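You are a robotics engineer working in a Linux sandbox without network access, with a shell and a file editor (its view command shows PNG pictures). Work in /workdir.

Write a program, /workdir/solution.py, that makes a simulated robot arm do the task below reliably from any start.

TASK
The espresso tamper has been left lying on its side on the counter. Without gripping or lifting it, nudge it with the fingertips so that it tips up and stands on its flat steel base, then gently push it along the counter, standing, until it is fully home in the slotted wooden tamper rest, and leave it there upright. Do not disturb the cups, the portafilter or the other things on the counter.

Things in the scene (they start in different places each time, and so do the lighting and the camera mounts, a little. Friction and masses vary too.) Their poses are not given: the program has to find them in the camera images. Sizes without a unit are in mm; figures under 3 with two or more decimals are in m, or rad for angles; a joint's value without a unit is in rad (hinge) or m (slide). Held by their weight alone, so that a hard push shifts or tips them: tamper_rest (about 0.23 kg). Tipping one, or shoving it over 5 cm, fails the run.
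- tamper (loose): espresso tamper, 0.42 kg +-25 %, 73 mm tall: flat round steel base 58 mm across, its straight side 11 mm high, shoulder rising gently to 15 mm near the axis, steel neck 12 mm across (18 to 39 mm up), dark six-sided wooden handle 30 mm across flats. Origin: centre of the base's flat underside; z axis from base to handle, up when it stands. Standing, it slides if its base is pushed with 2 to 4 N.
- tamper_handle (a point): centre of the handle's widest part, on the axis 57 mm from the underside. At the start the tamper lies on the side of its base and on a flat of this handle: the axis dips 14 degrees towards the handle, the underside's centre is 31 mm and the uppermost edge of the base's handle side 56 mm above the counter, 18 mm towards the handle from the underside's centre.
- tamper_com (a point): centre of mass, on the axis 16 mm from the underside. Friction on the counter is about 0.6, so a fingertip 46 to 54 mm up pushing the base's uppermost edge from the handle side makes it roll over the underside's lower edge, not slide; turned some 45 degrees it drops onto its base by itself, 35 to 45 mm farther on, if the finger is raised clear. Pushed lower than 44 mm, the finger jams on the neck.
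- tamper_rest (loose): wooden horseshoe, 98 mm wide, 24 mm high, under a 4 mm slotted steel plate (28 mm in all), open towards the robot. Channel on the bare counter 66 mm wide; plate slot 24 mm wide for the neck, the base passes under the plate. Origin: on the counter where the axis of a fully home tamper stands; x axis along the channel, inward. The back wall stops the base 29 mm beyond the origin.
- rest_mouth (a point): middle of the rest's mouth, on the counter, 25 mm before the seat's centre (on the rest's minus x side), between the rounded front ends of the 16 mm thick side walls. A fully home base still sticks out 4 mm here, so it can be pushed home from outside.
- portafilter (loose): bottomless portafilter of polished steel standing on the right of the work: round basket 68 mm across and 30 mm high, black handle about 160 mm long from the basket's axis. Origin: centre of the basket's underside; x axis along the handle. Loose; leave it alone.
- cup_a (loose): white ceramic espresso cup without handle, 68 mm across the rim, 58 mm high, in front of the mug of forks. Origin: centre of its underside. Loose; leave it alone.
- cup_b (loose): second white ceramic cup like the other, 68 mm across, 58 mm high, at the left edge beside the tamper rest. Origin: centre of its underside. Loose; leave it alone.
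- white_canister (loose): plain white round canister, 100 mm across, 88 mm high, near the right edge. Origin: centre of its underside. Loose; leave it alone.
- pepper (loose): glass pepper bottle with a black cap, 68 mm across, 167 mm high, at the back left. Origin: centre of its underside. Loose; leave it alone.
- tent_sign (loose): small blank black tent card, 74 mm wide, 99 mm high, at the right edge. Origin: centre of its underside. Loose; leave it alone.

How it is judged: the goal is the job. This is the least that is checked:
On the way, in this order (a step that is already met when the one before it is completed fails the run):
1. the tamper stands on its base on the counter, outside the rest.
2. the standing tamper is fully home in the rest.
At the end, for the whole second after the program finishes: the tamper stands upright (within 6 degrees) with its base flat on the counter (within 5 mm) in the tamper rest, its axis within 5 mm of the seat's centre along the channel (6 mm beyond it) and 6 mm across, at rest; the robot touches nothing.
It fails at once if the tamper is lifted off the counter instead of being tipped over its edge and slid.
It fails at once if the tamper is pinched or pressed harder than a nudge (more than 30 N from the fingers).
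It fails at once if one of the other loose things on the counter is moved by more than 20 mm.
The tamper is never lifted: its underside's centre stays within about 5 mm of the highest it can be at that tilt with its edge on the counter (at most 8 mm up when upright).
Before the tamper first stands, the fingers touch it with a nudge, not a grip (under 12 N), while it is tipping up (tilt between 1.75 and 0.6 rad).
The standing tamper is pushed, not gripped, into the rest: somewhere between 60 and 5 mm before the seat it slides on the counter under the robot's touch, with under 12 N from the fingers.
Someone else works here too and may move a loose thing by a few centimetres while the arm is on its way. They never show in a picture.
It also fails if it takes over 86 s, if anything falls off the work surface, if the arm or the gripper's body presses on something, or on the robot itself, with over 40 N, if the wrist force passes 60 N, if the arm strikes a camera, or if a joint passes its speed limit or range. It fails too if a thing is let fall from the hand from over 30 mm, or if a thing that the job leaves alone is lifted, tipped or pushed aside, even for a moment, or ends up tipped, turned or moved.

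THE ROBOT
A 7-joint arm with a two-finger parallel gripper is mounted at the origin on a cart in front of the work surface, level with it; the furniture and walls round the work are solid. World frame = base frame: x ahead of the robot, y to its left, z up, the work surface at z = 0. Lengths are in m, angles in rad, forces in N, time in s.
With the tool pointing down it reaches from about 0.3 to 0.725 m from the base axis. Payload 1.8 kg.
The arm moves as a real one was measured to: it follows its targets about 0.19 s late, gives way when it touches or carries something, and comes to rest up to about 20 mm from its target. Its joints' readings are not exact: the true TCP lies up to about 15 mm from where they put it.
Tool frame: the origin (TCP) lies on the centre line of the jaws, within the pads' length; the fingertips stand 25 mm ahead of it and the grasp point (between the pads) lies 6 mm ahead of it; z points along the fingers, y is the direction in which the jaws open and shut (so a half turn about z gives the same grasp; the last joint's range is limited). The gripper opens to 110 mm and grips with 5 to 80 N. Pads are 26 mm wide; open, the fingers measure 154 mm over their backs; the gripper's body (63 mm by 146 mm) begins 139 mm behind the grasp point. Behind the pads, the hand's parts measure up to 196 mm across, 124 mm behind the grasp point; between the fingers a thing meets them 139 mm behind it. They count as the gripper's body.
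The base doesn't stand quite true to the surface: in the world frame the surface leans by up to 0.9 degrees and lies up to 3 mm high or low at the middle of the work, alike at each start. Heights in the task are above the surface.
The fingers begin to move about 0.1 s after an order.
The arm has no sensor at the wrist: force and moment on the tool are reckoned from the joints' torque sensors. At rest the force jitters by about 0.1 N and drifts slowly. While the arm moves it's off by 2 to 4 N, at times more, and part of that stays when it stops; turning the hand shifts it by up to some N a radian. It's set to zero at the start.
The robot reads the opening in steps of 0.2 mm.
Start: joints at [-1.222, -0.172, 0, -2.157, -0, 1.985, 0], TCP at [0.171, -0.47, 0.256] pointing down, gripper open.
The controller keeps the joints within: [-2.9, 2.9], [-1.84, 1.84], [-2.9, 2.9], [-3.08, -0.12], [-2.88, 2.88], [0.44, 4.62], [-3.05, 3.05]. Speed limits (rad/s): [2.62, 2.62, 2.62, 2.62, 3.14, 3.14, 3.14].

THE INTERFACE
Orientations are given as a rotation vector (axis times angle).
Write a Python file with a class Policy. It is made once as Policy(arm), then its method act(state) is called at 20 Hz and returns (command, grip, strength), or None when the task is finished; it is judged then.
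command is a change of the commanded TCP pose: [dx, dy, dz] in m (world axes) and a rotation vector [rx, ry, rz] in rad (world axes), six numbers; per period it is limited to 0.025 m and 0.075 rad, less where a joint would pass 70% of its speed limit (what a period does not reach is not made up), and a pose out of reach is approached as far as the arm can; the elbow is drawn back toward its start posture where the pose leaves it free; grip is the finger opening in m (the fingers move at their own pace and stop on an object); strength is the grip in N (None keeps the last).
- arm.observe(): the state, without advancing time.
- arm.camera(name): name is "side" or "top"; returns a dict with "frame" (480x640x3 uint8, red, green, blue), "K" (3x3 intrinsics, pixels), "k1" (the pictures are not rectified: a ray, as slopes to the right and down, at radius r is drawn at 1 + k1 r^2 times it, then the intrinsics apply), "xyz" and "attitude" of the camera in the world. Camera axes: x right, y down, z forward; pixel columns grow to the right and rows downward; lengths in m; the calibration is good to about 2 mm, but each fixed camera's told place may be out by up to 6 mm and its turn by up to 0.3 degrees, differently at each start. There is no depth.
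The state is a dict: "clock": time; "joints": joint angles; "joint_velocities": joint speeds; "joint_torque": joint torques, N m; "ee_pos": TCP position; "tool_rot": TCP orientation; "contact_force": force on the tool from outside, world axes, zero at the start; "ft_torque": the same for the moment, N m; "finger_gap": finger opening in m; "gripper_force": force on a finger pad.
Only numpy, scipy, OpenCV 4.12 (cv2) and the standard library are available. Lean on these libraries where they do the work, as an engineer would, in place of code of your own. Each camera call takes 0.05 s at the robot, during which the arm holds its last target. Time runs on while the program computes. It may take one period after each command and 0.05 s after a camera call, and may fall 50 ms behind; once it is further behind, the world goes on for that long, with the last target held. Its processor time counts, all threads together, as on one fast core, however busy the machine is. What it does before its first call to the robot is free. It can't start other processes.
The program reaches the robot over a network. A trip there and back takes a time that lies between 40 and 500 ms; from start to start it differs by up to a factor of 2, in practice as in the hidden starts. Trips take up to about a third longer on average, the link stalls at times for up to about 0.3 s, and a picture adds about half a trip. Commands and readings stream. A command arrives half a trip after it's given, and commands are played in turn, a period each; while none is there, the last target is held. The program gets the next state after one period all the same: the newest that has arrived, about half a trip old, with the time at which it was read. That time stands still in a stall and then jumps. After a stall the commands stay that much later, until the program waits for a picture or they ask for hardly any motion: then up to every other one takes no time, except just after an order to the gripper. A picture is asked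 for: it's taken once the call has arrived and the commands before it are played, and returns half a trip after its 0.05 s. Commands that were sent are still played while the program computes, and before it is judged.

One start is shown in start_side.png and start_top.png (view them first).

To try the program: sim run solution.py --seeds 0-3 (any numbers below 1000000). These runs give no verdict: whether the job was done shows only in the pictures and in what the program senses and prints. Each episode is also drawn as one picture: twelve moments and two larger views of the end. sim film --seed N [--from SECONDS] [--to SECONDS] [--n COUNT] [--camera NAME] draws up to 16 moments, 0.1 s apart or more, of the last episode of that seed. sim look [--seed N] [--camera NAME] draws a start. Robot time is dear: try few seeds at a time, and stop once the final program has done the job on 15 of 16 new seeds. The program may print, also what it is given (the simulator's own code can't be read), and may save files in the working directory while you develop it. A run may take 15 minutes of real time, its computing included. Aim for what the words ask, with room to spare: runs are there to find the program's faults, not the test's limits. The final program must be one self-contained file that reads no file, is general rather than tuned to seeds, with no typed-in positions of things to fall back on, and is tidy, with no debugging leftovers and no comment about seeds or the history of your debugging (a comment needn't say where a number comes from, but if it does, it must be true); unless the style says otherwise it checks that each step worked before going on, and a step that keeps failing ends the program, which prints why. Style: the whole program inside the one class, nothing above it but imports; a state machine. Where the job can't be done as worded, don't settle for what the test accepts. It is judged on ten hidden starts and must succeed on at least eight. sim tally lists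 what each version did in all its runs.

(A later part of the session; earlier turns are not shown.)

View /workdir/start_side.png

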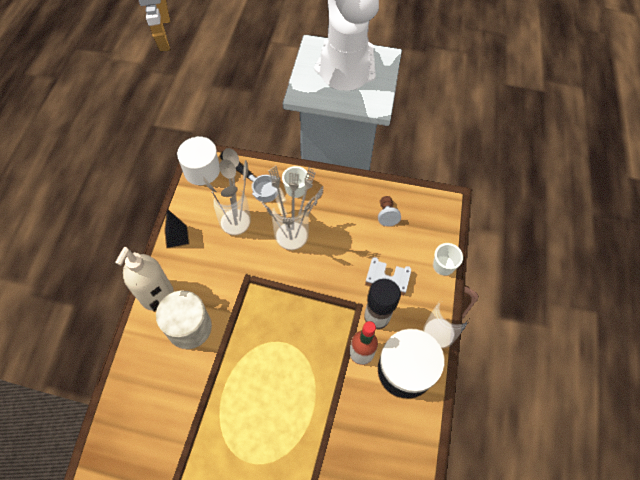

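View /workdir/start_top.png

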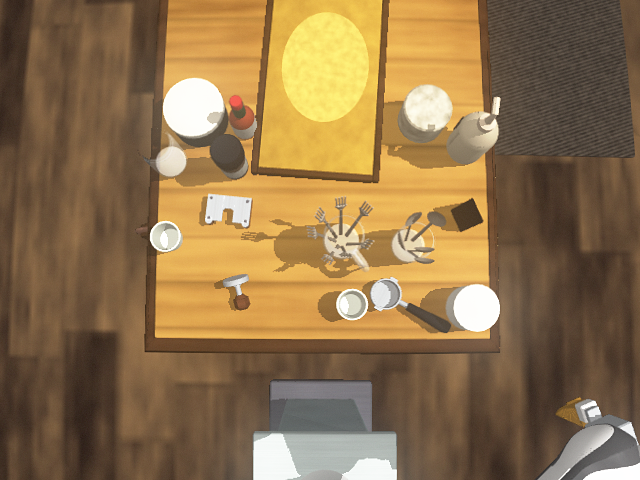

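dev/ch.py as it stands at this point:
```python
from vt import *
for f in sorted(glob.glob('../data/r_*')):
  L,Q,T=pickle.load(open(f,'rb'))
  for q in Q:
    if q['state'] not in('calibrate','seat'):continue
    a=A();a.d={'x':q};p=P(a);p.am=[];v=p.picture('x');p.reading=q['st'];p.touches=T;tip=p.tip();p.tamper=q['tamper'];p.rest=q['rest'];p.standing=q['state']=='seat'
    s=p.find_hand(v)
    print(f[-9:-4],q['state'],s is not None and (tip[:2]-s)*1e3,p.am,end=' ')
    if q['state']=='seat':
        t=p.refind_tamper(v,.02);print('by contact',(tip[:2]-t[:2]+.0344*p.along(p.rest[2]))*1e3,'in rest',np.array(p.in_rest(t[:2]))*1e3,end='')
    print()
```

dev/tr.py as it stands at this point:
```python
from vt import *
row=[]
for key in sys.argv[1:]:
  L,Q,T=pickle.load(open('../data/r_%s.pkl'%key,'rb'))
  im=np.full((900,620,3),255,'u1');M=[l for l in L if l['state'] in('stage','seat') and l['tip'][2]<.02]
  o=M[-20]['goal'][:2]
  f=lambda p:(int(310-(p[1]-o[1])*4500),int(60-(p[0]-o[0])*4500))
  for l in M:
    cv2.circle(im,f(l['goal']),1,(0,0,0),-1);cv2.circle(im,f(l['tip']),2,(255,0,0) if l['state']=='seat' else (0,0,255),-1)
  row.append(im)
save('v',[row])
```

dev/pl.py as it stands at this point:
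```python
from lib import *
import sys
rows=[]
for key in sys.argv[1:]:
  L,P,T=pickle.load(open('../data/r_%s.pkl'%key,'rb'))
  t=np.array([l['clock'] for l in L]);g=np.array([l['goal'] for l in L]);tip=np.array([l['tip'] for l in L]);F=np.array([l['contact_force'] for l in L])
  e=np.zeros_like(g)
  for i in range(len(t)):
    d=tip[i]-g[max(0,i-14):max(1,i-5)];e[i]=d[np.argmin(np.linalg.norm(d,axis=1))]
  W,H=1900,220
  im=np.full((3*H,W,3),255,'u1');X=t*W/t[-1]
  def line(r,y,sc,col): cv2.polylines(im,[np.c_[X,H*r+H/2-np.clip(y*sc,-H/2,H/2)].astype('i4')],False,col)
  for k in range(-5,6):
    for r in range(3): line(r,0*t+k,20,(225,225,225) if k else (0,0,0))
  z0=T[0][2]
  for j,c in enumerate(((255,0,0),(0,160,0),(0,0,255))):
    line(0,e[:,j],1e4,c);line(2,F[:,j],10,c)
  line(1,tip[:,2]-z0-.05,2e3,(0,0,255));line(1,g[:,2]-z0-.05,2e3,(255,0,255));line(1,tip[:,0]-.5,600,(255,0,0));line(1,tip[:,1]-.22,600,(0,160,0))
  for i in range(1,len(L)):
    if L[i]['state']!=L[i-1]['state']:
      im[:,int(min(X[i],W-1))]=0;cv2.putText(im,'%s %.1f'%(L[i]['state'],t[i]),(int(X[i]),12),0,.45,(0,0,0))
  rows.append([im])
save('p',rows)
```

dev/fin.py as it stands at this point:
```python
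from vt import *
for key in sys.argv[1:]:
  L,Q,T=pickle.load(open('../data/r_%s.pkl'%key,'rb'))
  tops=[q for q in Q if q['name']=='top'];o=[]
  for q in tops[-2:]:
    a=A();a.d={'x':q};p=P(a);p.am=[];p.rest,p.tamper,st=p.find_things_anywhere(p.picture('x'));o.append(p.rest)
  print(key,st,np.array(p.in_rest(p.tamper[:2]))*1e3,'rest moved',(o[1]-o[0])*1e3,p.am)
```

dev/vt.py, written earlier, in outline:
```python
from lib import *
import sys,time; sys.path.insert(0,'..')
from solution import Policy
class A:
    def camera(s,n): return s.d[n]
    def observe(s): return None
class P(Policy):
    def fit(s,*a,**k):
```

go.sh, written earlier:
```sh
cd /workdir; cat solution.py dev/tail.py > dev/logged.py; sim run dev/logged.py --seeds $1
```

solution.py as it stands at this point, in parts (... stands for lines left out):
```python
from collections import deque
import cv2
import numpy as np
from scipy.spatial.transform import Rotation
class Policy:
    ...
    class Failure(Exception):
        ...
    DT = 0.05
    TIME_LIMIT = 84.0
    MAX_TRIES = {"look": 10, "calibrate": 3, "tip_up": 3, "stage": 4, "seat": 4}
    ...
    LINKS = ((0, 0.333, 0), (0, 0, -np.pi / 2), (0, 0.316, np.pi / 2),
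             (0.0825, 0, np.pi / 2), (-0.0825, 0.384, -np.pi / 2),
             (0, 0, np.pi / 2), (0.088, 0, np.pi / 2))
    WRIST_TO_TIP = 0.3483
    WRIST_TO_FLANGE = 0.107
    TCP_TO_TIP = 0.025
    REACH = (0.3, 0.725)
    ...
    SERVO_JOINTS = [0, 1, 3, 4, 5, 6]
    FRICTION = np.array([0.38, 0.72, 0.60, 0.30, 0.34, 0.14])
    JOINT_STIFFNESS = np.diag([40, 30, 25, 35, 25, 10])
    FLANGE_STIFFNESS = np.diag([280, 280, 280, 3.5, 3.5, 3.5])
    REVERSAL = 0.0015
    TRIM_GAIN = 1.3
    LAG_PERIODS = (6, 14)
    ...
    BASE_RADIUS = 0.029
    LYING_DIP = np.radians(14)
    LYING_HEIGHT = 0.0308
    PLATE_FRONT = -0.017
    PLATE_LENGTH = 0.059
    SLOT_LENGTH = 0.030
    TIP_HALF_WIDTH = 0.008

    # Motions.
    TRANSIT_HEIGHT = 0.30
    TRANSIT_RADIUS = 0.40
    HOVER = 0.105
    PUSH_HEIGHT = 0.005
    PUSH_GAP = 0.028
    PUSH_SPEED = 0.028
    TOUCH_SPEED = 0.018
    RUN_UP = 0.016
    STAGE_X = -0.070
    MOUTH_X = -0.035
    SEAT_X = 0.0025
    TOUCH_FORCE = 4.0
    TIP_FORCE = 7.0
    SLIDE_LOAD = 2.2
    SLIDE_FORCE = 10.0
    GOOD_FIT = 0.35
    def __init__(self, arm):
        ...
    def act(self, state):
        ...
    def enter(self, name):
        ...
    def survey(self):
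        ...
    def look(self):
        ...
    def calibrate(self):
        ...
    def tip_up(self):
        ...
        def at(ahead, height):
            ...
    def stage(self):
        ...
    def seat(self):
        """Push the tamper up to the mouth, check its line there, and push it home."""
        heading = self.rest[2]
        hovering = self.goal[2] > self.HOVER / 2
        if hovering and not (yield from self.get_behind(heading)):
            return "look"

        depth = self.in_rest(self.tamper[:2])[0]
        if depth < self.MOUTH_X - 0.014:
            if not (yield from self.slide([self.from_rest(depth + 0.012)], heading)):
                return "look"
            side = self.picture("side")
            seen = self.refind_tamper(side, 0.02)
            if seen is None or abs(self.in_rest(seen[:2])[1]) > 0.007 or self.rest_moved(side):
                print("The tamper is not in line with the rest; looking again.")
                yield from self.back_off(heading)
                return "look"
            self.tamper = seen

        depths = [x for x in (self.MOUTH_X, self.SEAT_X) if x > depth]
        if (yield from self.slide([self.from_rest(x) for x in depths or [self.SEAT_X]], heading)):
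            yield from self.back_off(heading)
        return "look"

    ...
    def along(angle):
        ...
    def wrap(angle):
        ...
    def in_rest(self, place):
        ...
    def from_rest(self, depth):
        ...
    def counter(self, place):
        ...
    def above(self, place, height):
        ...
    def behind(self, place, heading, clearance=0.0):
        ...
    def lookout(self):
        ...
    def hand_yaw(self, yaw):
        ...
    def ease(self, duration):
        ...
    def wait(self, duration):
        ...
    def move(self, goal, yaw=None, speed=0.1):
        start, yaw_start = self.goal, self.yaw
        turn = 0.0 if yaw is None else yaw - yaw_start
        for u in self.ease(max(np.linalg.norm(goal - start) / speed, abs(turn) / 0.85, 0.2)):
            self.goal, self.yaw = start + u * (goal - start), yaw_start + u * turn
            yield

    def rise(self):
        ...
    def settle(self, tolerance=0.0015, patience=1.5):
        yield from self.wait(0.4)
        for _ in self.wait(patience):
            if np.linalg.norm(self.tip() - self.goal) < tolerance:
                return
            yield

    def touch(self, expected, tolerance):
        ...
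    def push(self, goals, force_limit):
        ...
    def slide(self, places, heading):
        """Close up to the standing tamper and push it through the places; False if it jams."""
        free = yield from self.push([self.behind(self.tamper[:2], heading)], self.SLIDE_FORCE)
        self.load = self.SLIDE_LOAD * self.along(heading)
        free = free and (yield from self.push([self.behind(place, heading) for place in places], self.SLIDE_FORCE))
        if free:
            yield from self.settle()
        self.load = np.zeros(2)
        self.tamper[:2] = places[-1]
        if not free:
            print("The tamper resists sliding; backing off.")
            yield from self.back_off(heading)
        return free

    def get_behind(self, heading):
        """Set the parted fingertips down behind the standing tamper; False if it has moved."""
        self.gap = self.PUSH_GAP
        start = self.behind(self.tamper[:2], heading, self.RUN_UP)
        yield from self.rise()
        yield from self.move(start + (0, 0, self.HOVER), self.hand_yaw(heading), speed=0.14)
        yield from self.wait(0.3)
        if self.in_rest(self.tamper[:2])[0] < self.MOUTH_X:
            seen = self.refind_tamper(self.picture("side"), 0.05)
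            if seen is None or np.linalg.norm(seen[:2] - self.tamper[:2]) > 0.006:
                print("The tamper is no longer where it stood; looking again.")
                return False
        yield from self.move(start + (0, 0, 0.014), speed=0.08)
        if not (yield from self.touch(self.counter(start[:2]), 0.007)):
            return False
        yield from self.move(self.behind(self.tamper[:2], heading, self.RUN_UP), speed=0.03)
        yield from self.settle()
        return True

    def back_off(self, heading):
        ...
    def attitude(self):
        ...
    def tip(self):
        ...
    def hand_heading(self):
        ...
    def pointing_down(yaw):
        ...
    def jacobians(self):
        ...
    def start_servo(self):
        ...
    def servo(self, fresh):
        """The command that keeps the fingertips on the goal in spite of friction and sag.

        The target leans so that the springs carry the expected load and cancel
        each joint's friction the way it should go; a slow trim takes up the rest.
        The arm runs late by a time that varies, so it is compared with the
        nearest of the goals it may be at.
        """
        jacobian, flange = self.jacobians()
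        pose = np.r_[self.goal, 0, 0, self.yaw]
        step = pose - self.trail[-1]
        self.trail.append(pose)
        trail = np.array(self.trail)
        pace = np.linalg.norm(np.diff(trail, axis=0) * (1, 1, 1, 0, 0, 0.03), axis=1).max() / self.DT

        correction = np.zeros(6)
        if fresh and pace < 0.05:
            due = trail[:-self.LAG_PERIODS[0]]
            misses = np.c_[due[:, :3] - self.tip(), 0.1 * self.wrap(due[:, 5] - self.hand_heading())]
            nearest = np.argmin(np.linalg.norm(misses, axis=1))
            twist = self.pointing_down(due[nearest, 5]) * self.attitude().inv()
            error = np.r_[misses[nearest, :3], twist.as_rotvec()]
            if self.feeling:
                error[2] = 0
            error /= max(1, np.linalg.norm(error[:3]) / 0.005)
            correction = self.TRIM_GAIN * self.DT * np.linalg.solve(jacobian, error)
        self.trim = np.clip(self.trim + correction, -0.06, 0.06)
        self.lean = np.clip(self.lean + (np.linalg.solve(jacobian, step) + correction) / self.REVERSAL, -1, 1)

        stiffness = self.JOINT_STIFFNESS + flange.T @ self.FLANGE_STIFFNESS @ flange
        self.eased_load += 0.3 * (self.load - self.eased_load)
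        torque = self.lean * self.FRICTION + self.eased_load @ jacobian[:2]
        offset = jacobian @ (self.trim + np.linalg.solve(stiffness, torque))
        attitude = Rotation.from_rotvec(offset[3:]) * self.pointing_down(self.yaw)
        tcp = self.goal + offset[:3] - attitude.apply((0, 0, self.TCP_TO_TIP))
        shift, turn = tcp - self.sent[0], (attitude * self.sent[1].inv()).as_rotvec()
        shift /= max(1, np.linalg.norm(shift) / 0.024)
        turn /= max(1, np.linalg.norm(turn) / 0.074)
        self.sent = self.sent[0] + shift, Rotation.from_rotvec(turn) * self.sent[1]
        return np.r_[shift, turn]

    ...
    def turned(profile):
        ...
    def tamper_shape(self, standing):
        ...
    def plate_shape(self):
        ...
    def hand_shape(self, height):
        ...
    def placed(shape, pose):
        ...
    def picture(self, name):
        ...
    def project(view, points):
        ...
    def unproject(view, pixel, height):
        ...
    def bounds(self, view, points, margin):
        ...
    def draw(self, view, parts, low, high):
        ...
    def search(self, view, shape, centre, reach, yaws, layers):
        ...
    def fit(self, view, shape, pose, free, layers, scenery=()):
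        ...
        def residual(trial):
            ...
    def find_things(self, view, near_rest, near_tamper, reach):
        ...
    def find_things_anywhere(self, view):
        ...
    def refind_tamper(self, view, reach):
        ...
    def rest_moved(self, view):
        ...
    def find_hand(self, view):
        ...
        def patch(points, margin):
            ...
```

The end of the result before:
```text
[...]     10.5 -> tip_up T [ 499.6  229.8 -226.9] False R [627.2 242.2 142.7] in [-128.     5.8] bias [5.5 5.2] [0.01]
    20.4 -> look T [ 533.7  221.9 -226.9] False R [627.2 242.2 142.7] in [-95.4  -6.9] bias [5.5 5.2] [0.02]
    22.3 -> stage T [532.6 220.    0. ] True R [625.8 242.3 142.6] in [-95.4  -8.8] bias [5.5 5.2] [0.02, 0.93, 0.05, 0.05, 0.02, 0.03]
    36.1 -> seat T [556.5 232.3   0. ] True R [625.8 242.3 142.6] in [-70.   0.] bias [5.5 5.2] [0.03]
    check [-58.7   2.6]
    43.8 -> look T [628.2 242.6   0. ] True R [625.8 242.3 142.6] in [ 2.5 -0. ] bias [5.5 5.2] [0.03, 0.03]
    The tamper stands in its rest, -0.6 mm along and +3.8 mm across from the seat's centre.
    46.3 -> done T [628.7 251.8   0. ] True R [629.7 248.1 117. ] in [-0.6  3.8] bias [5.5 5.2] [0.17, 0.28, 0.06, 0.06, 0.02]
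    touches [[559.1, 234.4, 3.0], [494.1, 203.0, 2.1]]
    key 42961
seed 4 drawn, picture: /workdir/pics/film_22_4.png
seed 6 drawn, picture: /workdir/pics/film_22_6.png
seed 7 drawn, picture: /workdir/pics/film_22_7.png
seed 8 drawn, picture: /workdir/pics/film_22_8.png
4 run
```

```bash
cd /workdir/dev; python3 ch.py | grep -E '45643|43848|45556|42961'; python3 tr.py 45643 43848 45556; python3 pl.py 45643 43848; python3 fin.py 45643 43848 45556 42961
```

View /workdir/pics/v.png

View /workdir/pics/p.png

```text
42961 calibrate [5.4544 5.1262] [0.01] 
42961 seat [5.7744 5.167 ] [0.01] by contact [7.8334 2.3546] in rest [-58.6925   2.5886]
43848 calibrate [-0.384  -8.6704] [0.0] 
43848 seat [-0.7491 -8.3745] [0.0] by contact [-1.338 -6.854] in rest [-55.7324   0.2652]
45556 calibrate [ 5.0595 -3.7208] [0.0] 
45556 seat [ 5.0776 -3.7638] [0.0] by contact [ 4.925  -1.5882] in rest [-54.5895  -0.2178]
45643 calibrate [4.7878 1.3087] [0.01] 
45643 seat [5.261  1.1399] [0.01] by contact [ 7.1471 -0.7518] in rest [-59.4392   1.0383]
45643 True [-1.3867  3.6016] rest moved [  0.4269   0.7023 -13.8993] [0.14, 0.25, 0.07, 0.07, 0.02]
43848 True [0.4408 2.7578] rest moved [ 0.0816  0.0779 -0.4174] [0.17, 0.23, 0.1, 0.1, 0.02]
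45556 True [0.8086 2.6455] rest moved [ 0.1219  0.0601 -0.7243] [0.15, 0.23, 0.07, 0.07, 0.02]
42961 True [-0.5645  3.8492] rest moved [  0.7033   1.0795 -25.7732] [0.18, 0.27, 0.06, 0.06, 0.02]
```

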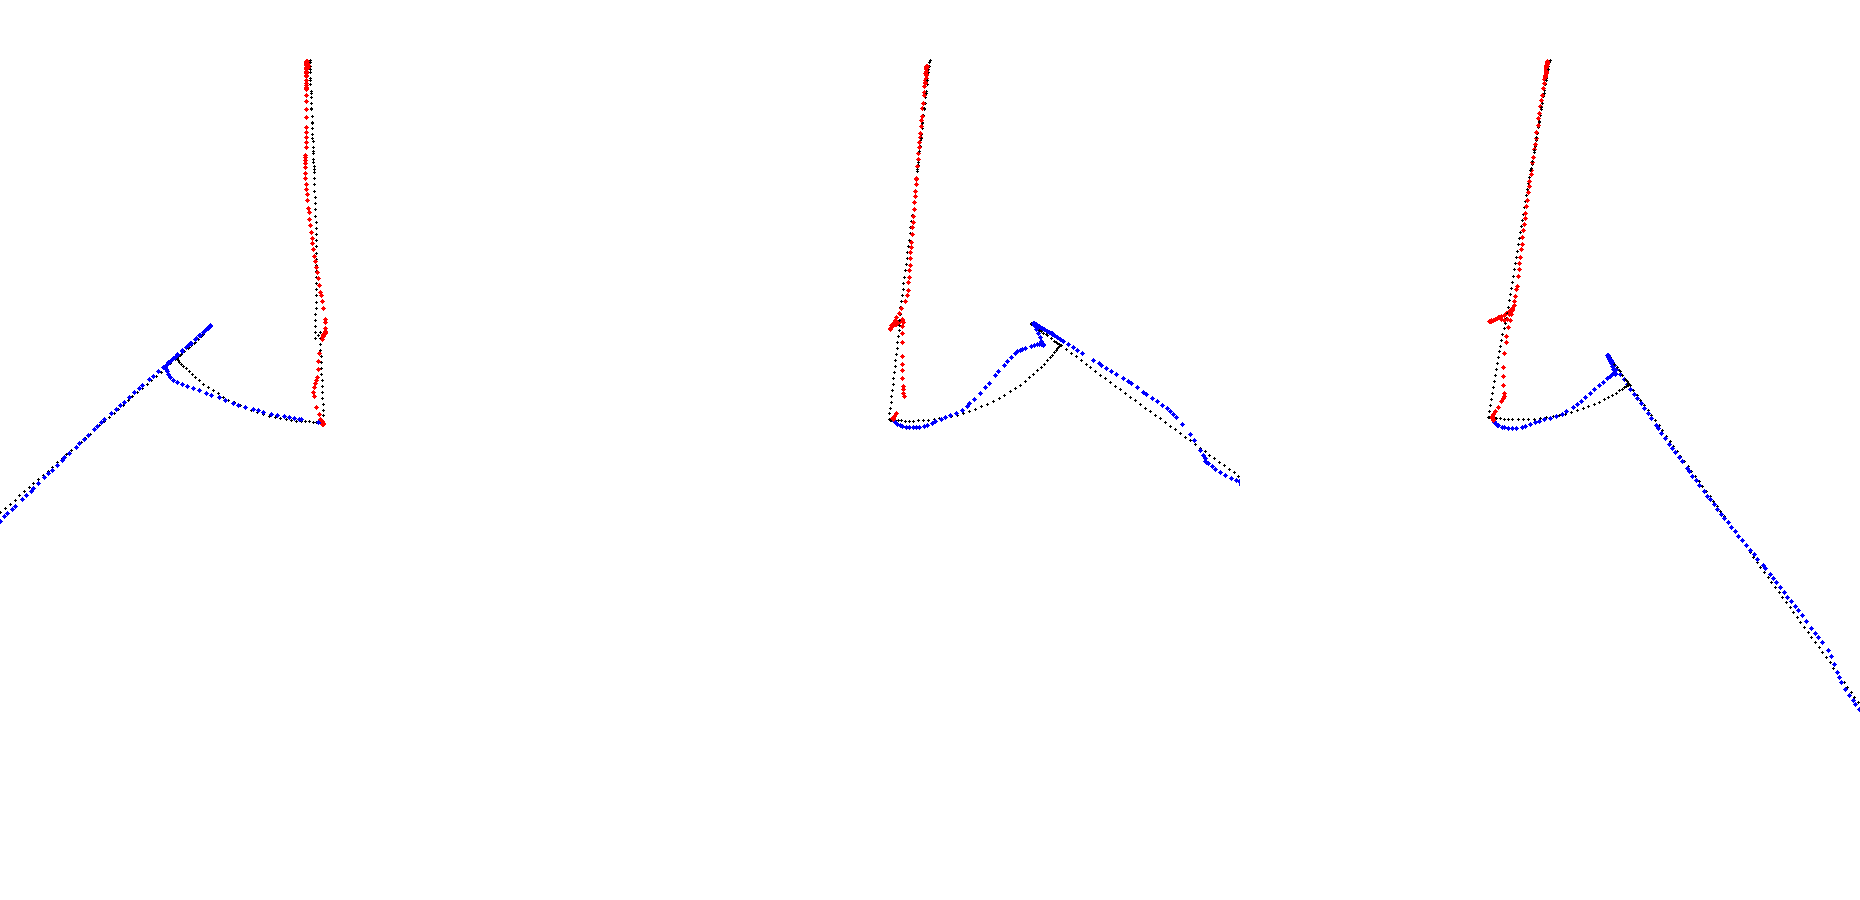

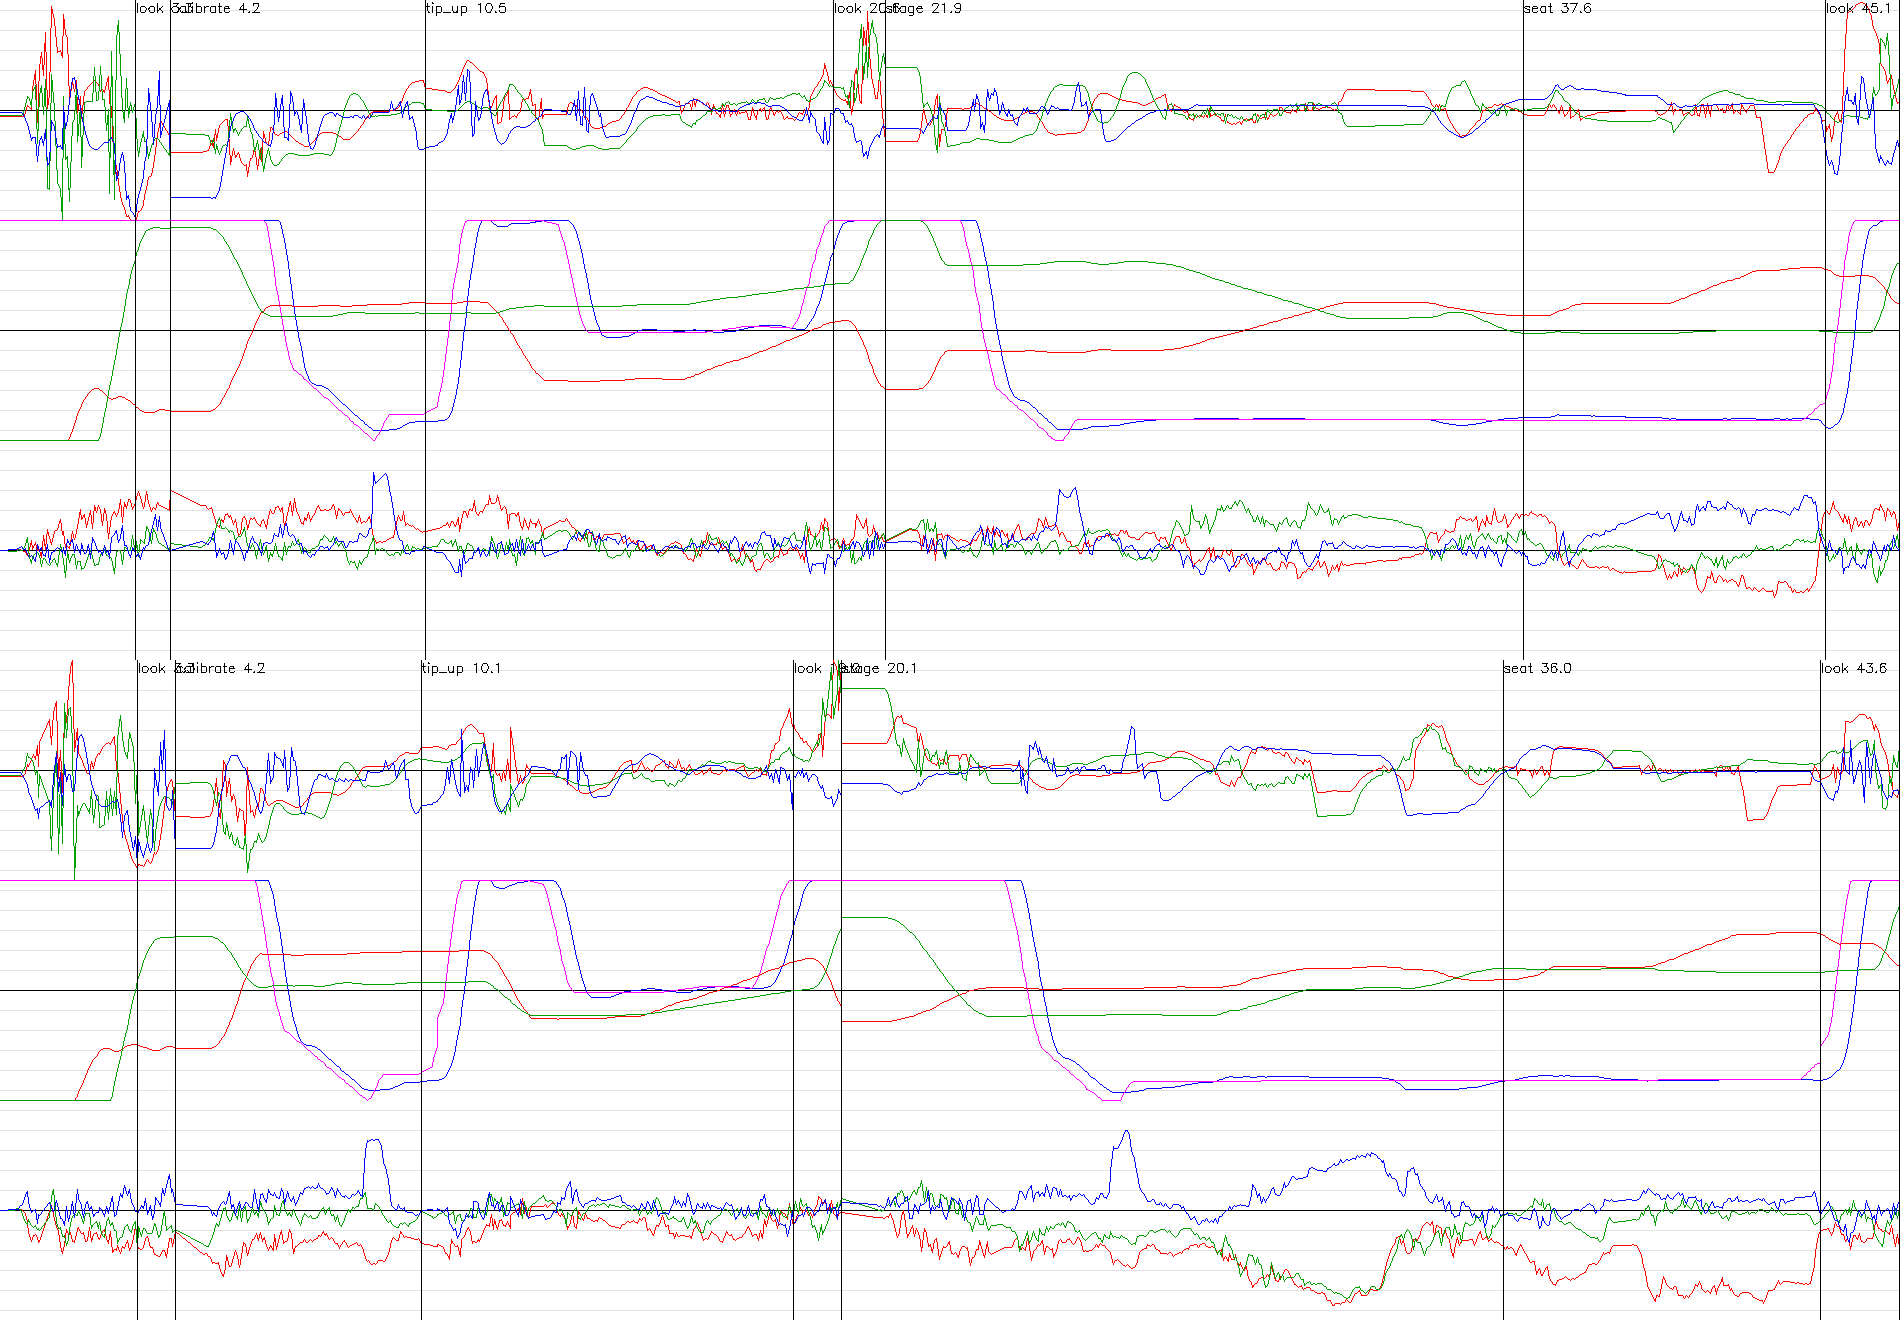

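```bash
cd /workdir; python3 - <<'E'
s=open('solution.py').read()
def rep(a,b):
    global s
    assert s.count(a)==1,a
    s=s.replace(a,b)
def cut(a,b,new):
    global s
    i=s.index(a);j=s.index(b,i) if b else len(s);s=s[:i]+new+s[j:]
cut("        if free:\n","    def get_behind",'''        self.tamper[:2] = places[-1]
        if free:
            yield from self.settle()
        else:
            print("The tamper resists sliding; backing off.")
            yield from self.back_off(heading)
        return free

''')
rep('''        start, yaw_start = self.goal, self.yaw
''','''        """A free, eased move."""
        self.load = np.zeros(2)
        start, yaw_start = self.goal, self.yaw
''')
rep('''                error[2] = 0
''','''                error[2] = 0
            elif self.load.any():
                # The pads stick to the base: forcing their height would only press it on the counter.
                error[2] -= np.clip(error[2], -self.HEIGHT_SLACK, self.HEIGHT_SLACK)
''')
rep("    PUSH_HEIGHT = 0.005\n","    PUSH_HEIGHT = 0.0048\n    HEIGHT_SLACK = 0.0025\n")
rep("if np.linalg.norm(self.tip() - self.goal) < tolerance:","miss = self.tip() - self.goal\n            if np.linalg.norm(miss[:2]) < tolerance and abs(miss[2]) < (self.HEIGHT_SLACK if self.load.any() else tolerance):")
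rep("STAGE_X = -0.070","STAGE_X = -0.074\n    CHECK_X = -0.046")
rep("MOUTH_X = -0.035","MOUTH_X = -0.033")
rep('''        if depth < self.MOUTH_X - 0.014:
            if not (yield from self.slide([self.from_rest(depth + 0.012)], heading)):''','''        if depth < self.CHECK_X - 0.010:
            if not (yield from self.slide([self.from_rest(self.CHECK_X)], heading)):''')
rep('''            self.tamper = seen
''','''            # The base lies against both fingers by now: aim with it rather than with the hand.
            self.tamper = seen
            self.hand_bias += self.tip()[:2] - self.behind(seen[:2], heading)[:2]
''')
open('solution.py','w').write(s)
E
bash dev/go.sh 6,8,9,10,11,12 | grep -v -- '-> ' 
```

```text
seed 6: ran (46.35 s, 0.47 s of it while the program computed)
  peaks (forces smoothed over 0.04 s; joint_speed as a share of its limit): {'wrist_N': 5.93, 'joint_speed': 0.46}
  printed:
    check [-43.9   0.3]
    The tamper stands in its rest, +0.7 mm along and +2.4 mm across from the seat's centre.
    touches [[562.2, 229.6, 3.0], [506.3, 176.1, 2.0]]
    key 43848
seed 8: ran (46.33 s, 0.42 s of it while the program computed)
  peaks (forces smoothed over 0.04 s; joint_speed as a share of its limit): {'wrist_N': 8.94, 'joint_speed': 0.36}; upsets: ['tamper was moved 16 mm at 4.2 s']
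  printed:
    check [-44.    2.2]
    The tamper stands in its rest, +0.3 mm along and +3.7 mm across from the seat's centre.
    touches [[559.1, 234.4, 3.0], [495.4, 200.6, 2.0]]
    key 42961
seed 9: ran (46.17 s, 0.42 s of it while the program computed)
  peaks (forces smoothed over 0.04 s; joint_speed as a share of its limit): {'wrist_N': 6.15, 'joint_speed': 0.42}; upsets: ['tamper was moved 22 mm at 4.0 s']
  printed:
    check [-45.1   5.7]
    The tamper stands in its rest, +0.6 mm along and +0.1 mm across from the seat's centre.
    touches [[549.8, 231.7, 2.9], [463.3, 334.4, 3.2]]
    key 42832
seed 10: ran (46.09 s, 0.46 s of it while the program computed)
  peaks (forces smoothed over 0.04 s; joint_speed as a share of its limit): {'wrist_N': 7.93, 'joint_speed': 0.49}
  printed:
    check [-48.    3.7]
    The tamper stands in its rest, +0.4 mm along and -0.1 mm across from the seat's centre.
    touches [[554.7, 199.0, 2.6], [456.4, 225.5, 1.8]]
    key 44329
seed 11: ran (45.67 s, 0.45 s of it while the program computed)
  peaks (forces smoothed over 0.04 s; joint_speed as a share of its limit): {'wrist_N': 6.83, 'joint_speed': 0.34}
  printed:
    check [-45.9   2.7]
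    The tamper stands in its rest, +0.9 mm along and -1.5 mm across from the seat's centre.
    touches [[538.6, 244.0, 2.9], [443.3, 278.5, 2.3]]
    key 43176
seed 12: ran (48.83 s, 0.45 s of it while the program computed)
  peaks (forces smoothed over 0.04 s; joint_speed as a share of its limit): {'wrist_N': 7.18, 'joint_speed': 0.35}
  printed:
    check [-42.    0.6]
    The tamper stands in its rest, -0.7 mm along and +3.6 mm across from the seat's centre.
    touches [[540.1, 224.2, 2.7], [464.8, 141.6, 1.1]]
    key 43527
seed 6 drawn, picture: /workdir/pics/film_28_6.png
seed 8 drawn, picture: /workdir/pics/film_28_8.png
seed 9 drawn, picture: /workdir/pics/film_28_9.png
seed 10 drawn, picture: /workdir/pics/film_28_10.png
seed 11 drawn, picture: /workdir/pics/film_28_11.png
seed 12 drawn, picture: /workdir/pics/film_28_12.png
6 run
```

```bash
cd /workdir/dev; cat > ch.py <<'E'
from vt import *
row=[]
for key in sys.argv[1:]:
  L,Q,T=pickle.load(open('../data/r_%s.pkl'%key,'rb'))
  def mk(q):
    a=A();a.d={'x':q};p=P(a);p.am=[];v=p.picture('x');p.reading=q['st'];p.touches=T;p.tamper=q['tamper'];p.rest=q['rest'];p.standing=q['state']=='seat';return p,v
  q=[q for q in Q if q['state']=='seat'][-1];p,v=mk(q);s=p.find_hand(v);tip=p.tip();t=p.refind_tamper(v,.02);b=tip[:2]-s
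  y=p.hand_heading();ih=lambda w:np.array([w@p.along(y),w@p.along(y+np.pi/2)])*1e3
  end=[l for l in L if l['state']=='seat'];end=max(end,key=lambda l:l['tip'][:2]@p.along(y))
  r=p.fit(v,p.plate_shape(),p.rest,3,[0],p.placed(p.tamper_shape(1),t))[0]
  print(key,'in hand',ih(t[:2]-s).round(1),'hand in rest',(np.array(p.in_rest(s))*1e3).round(1),'end',(np.array(p.in_rest(end['tip'][:2]-b))*1e3).round(1),'yaw err',round(y-p.rest[2],3),'tilt',p.attitude().apply([0,0,1])[:2].round(3),'gap',q['st']['finger_gap'],'rest side-top',((r-p.rest)*1e3).round(1))
  row.append(overlay(p,v,p.placed(p.tamper_shape(1),t)+p.placed(p.hand_shape(.005),np.r_[s,0]),np.r_[s,.03],35,8))
save('v',[row[:3],row[3:6]])
E
python3 ch.py 43848 42961 42832 44329 43176 43527; python3 tr.py 42961 42832 43527;  python3 fin.py 43848 42961 42832 44329 43176 43527; cp ../pics/v.png ../pics/p.png;python3 ch.py 43848 42961 42832 44329 43176 43527 >/dev/null
```

View /workdir/pics/v.png

View /workdir/pics/p.png

```text
43848 in hand [33.1  0.8] hand in rest [-76.9  -0.2] end [-32.1  -0.3] yaw err -0.011 tilt [-0.001  0.003] gap 0.02808 rest side-top [  0.6  -0.7 -10.3]
42961 in hand [33.9  2. ] hand in rest [-77.9   0.1] end [-31.7  -1.1] yaw err 0.003 tilt [ 0.    -0.001] gap 0.02808 rest side-top [ 1.6 -0.2  3.8]
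42832 in hand [32.7  4.2] hand in rest [-77.8   1.4] end [-30.8  -4.8] yaw err 0.003 tilt [ 0.002 -0.002] gap 0.02808 rest side-top [2.2 0.7 6.4]
44329 in hand [32.8  1.4] hand in rest [-80.8   2.4] end [-31.   -1.9] yaw err -0.002 tilt [-0.001  0.002] gap 0.02808 rest side-top [ 1.7 -0.1  7.2]
43176 in hand [33.  1.] hand in rest [-78.9   1.6] end [-31.2  -2.4] yaw err 0.003 tilt [ 0.002 -0.001] gap 0.02808 rest side-top [ 1.   0.3 11.4]
43527 in hand [34.9 -2.8] hand in rest [-76.9   3.1] end [-33.    3.1] yaw err 0.01 tilt [0.001 0.001] gap 0.027924 rest side-top [ 0.6  1.  22.3]
43848 True [0.7065 2.3444] rest moved [ 0.2347  0.0619 -1.7925] [0.15, 0.24, 0.1, 0.1, 0.02]
42961 True [0.343  3.7272] rest moved [ 0.2063  0.0238 -3.501 ] [0.18, 0.26, 0.05, 0.05, 0.02]
42832 True [0.5808 0.1202] rest moved [ 0.0917 -0.1002  1.5013] [0.15, 0.32, 0.06, 0.05, 0.02]
44329 True [ 0.4266 -0.1356] rest moved [ 0.0246 -0.1296  0.5941] [0.13, 0.24, 0.06, 0.06, 0.02]
43176 True [ 0.9172 -1.4686] rest moved [ 0.0109 -0.1069  1.1326] [0.12, 0.28, 0.06, 0.06, 0.02]
43527 True [-0.7602  3.6545] rest moved [0.1649 0.0909 0.2126] [0.17, 0.24, 0.08, 0.08, 0.02]
```

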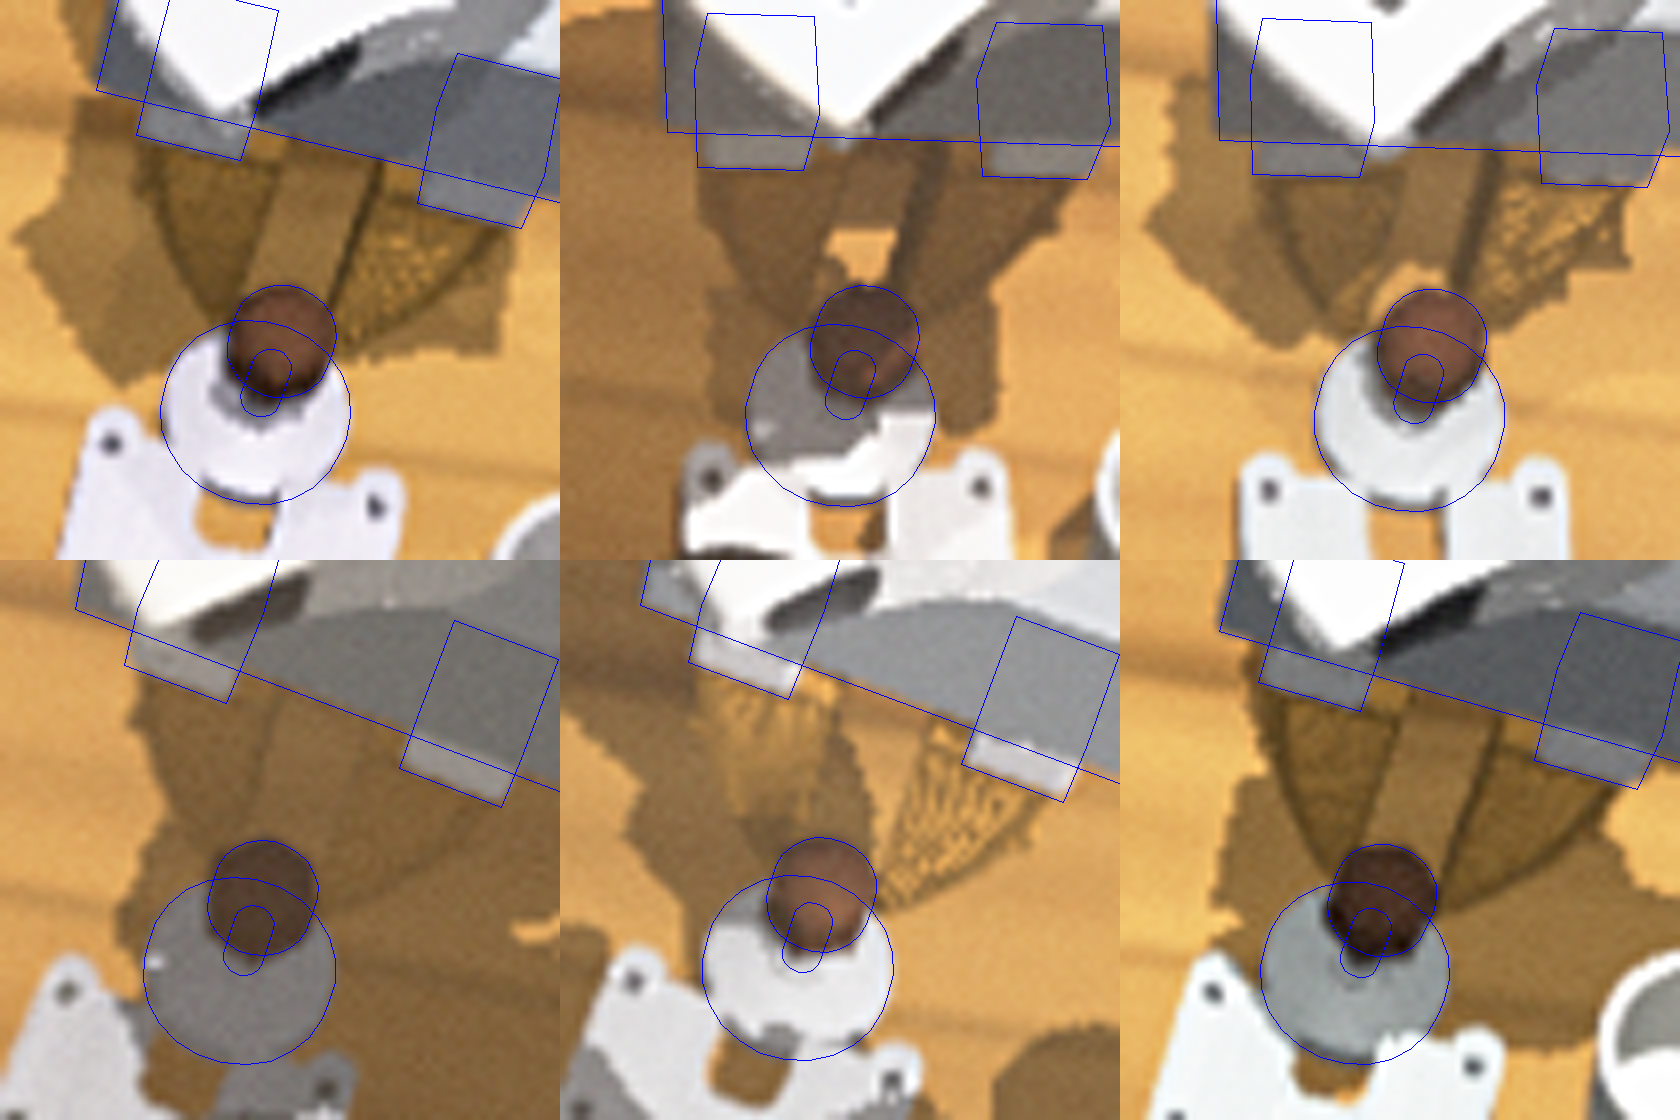

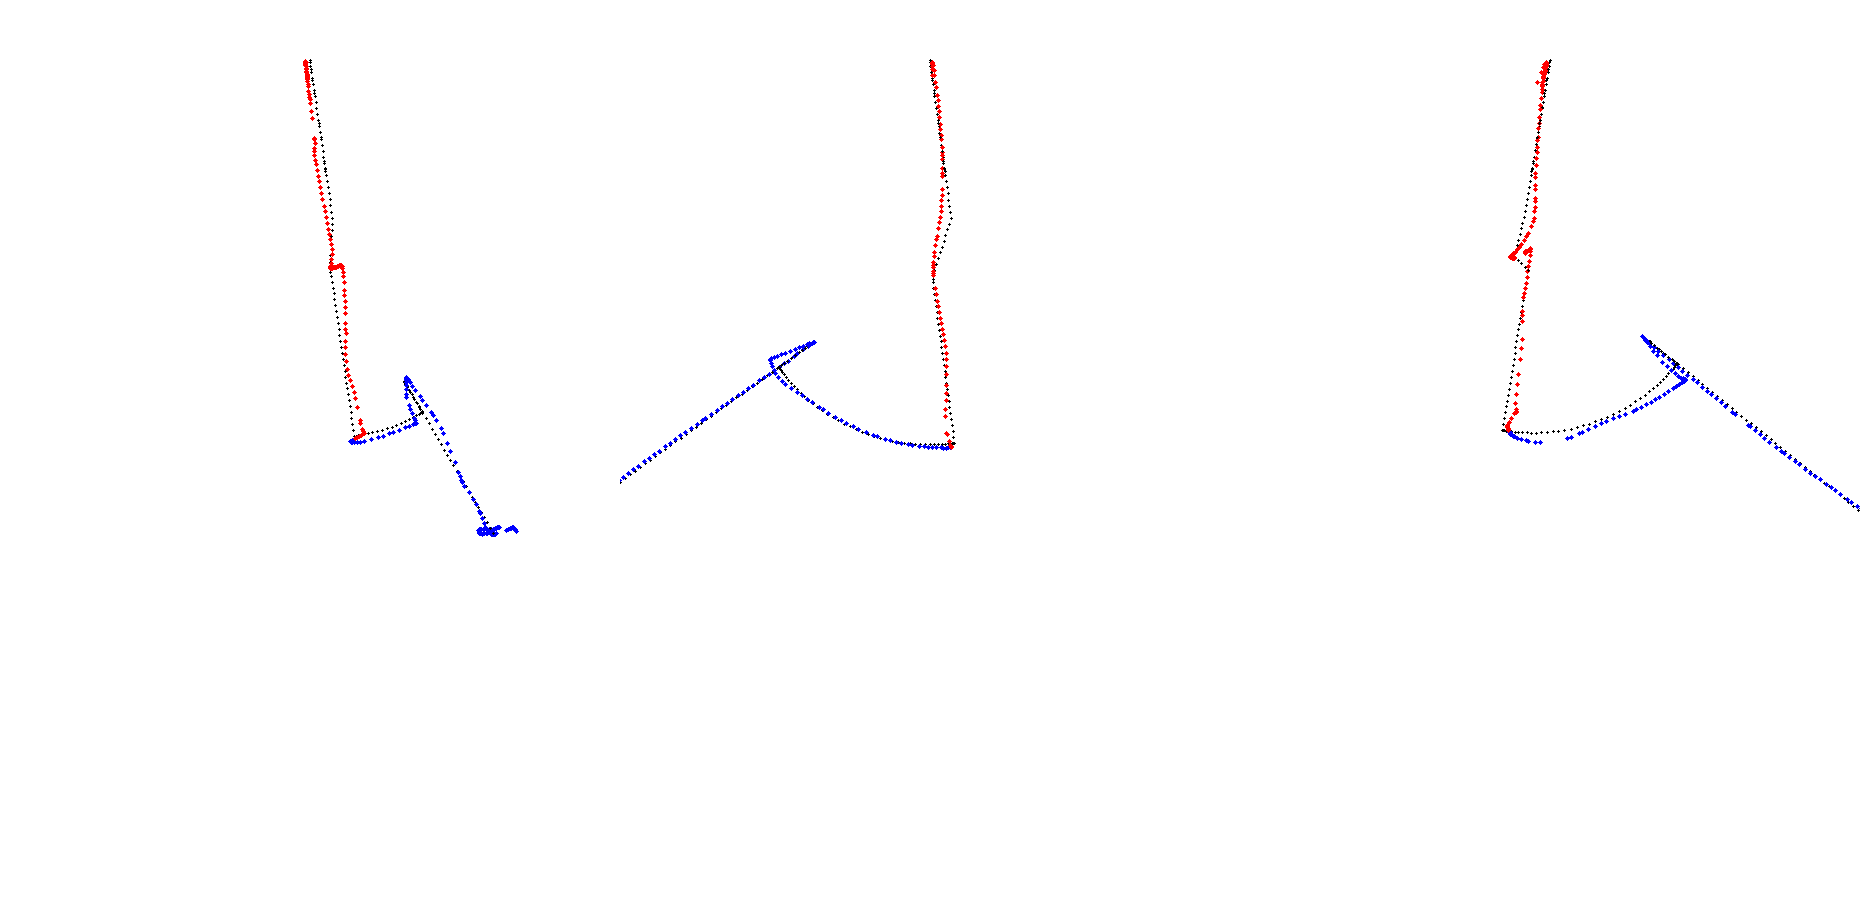

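```bash
cd /workdir; cat solution.py dev/tail.py > dev/yaws.py; cat >> dev/yaws.py <<'E'
    def tip_up(s):
        for y in (-1.0,-.5,0,.5,1.0,1.5):
            yield from s.move(np.r_[s.goal[:2],s.counter(s.goal[:2])+.012],y)
            yield from s.wait(.8)
            s.picture('side')
        return 'done'
E
sim run dev/yaws.py --seeds 5 | tail -4; cd dev; cat > mf.py <<'E'
from vt import *
L,Q,T=pickle.load(open('../data/r_43070.pkl','rb'));S=[]
for q in Q:
  if q['state']!='tip_up':continue
  a=A();a.d={'x':q};p=P(a);p.am=[];v=p.picture('x');p.reading=q['st'];p.touches=T;p.tamper=q['tamper'];tip=p.tip();s=p.find_hand(v)
  print(round(p.hand_heading(),2),s is not None and (tip[:2]-s)*1e3,p.am);S.append((p,v,tip[2]-T[0][2],tip[:2]))
def shape(p,h,x):
    g=p.reading['finger_gap']/2
    parts=[[(a,s*(g+b),-c) for a in(-x[0],x[0]) for b in(x[1],x[2]) for c in(x[3],.158)] for s in(-1,1)]
    parts.append([(a,b,-c) for a in(-x[4],x[4]) for b in(-x[5],x[5]) for c in(x[6],.22)])
    return [(p.attitude().apply(q)+(0,0,h),(1,0)) for q in parts]
def res(x):
    o=[]
    for p,v,h,t in S:
        pa=p.placed(shape(p,h,x),np.r_[t-x[7:],0]);p0=p.placed(shape(p,h,X0),np.r_[t-X0[7:],0])
        pts=np.vstack([a for a,_ in p0[:2]]+[p0[2][0][::2]]);lo,hi=p.bounds(v,pts,5)
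        r=p.draw(v,pa,lo,hi)[...,0]-v['layers'][lo[1]:hi[1],lo[0]:hi[0],0]
        d=p.draw(v,p0,lo,hi)[...,0];front=np.arange(lo[1],hi[1])[:,None]>p.project(v,p0[2][0].mean(0)[None])[0,1]+4
        o.append((r*front*(cv2.dilate(d,np.ones((7,7)))>.5)).ravel())
    return np.concatenate(o)
X0=np.array([.016,.012,.0426,.125,.0315,.071,.173,.006,-.002]);x=X0.copy()
for i in range(15):
    J=np.array([res(x+d)-res(x-d) for d in np.eye(9)*.001]).T/.002;x=x-np.linalg.lstsq(J,res(x),rcond=None)[0]
print(x*1e3,(res(X0)**2).sum(),(res(x)**2).sum(),np.sqrt(np.diag(np.linalg.inv(J.T@J)))*200)
im=[]
for p,v,h,t in S:
    g=p.reading['finger_gap']/2
    fi=[(p.attitude().apply([(a,s*(g+y),-u) for u,th in((0,.002),(.027,.014),(.057,.027)) for a in(-.013,.013) for y in(0,th)])+(0,0,h),0) for s in(-1,1)]
    im.append(overlay(p,v,p.placed(shape(p,h,x)+fi,np.r_[t-x[7:],0]),np.r_[t,.1],48,6))
save('p',[im[:3],im[3:]])
E
python3 mf.py
```

View /workdir/pics/p.png

```text
    touches [[541.9, 227.3, 2.7]]
    key 43070
seed 5 drawn, picture: /workdir/pics/film_29_5.png
1 run
-1.0 [ 4.3923 -4.9136] [0.01]
-0.51 [ 4.6876 -3.4887] [0.01]
-0.01 [ 5.7372 -1.4165] [0.01]
0.5 [4.0861 1.7003] [0.04]
1.0 False [0.11]
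1.5 [ 41.6247 -24.139 ] [0.03]
[ 13.3113  13.1379  41.6792 112.3689  24.2454  71.1261 152.4607  10.043   -2.9362] 610.0669 369.05746 [0.1256 0.1393 0.1174 0.3475 0.053  0.0645 0.3206 0.1739 0.0472]
```

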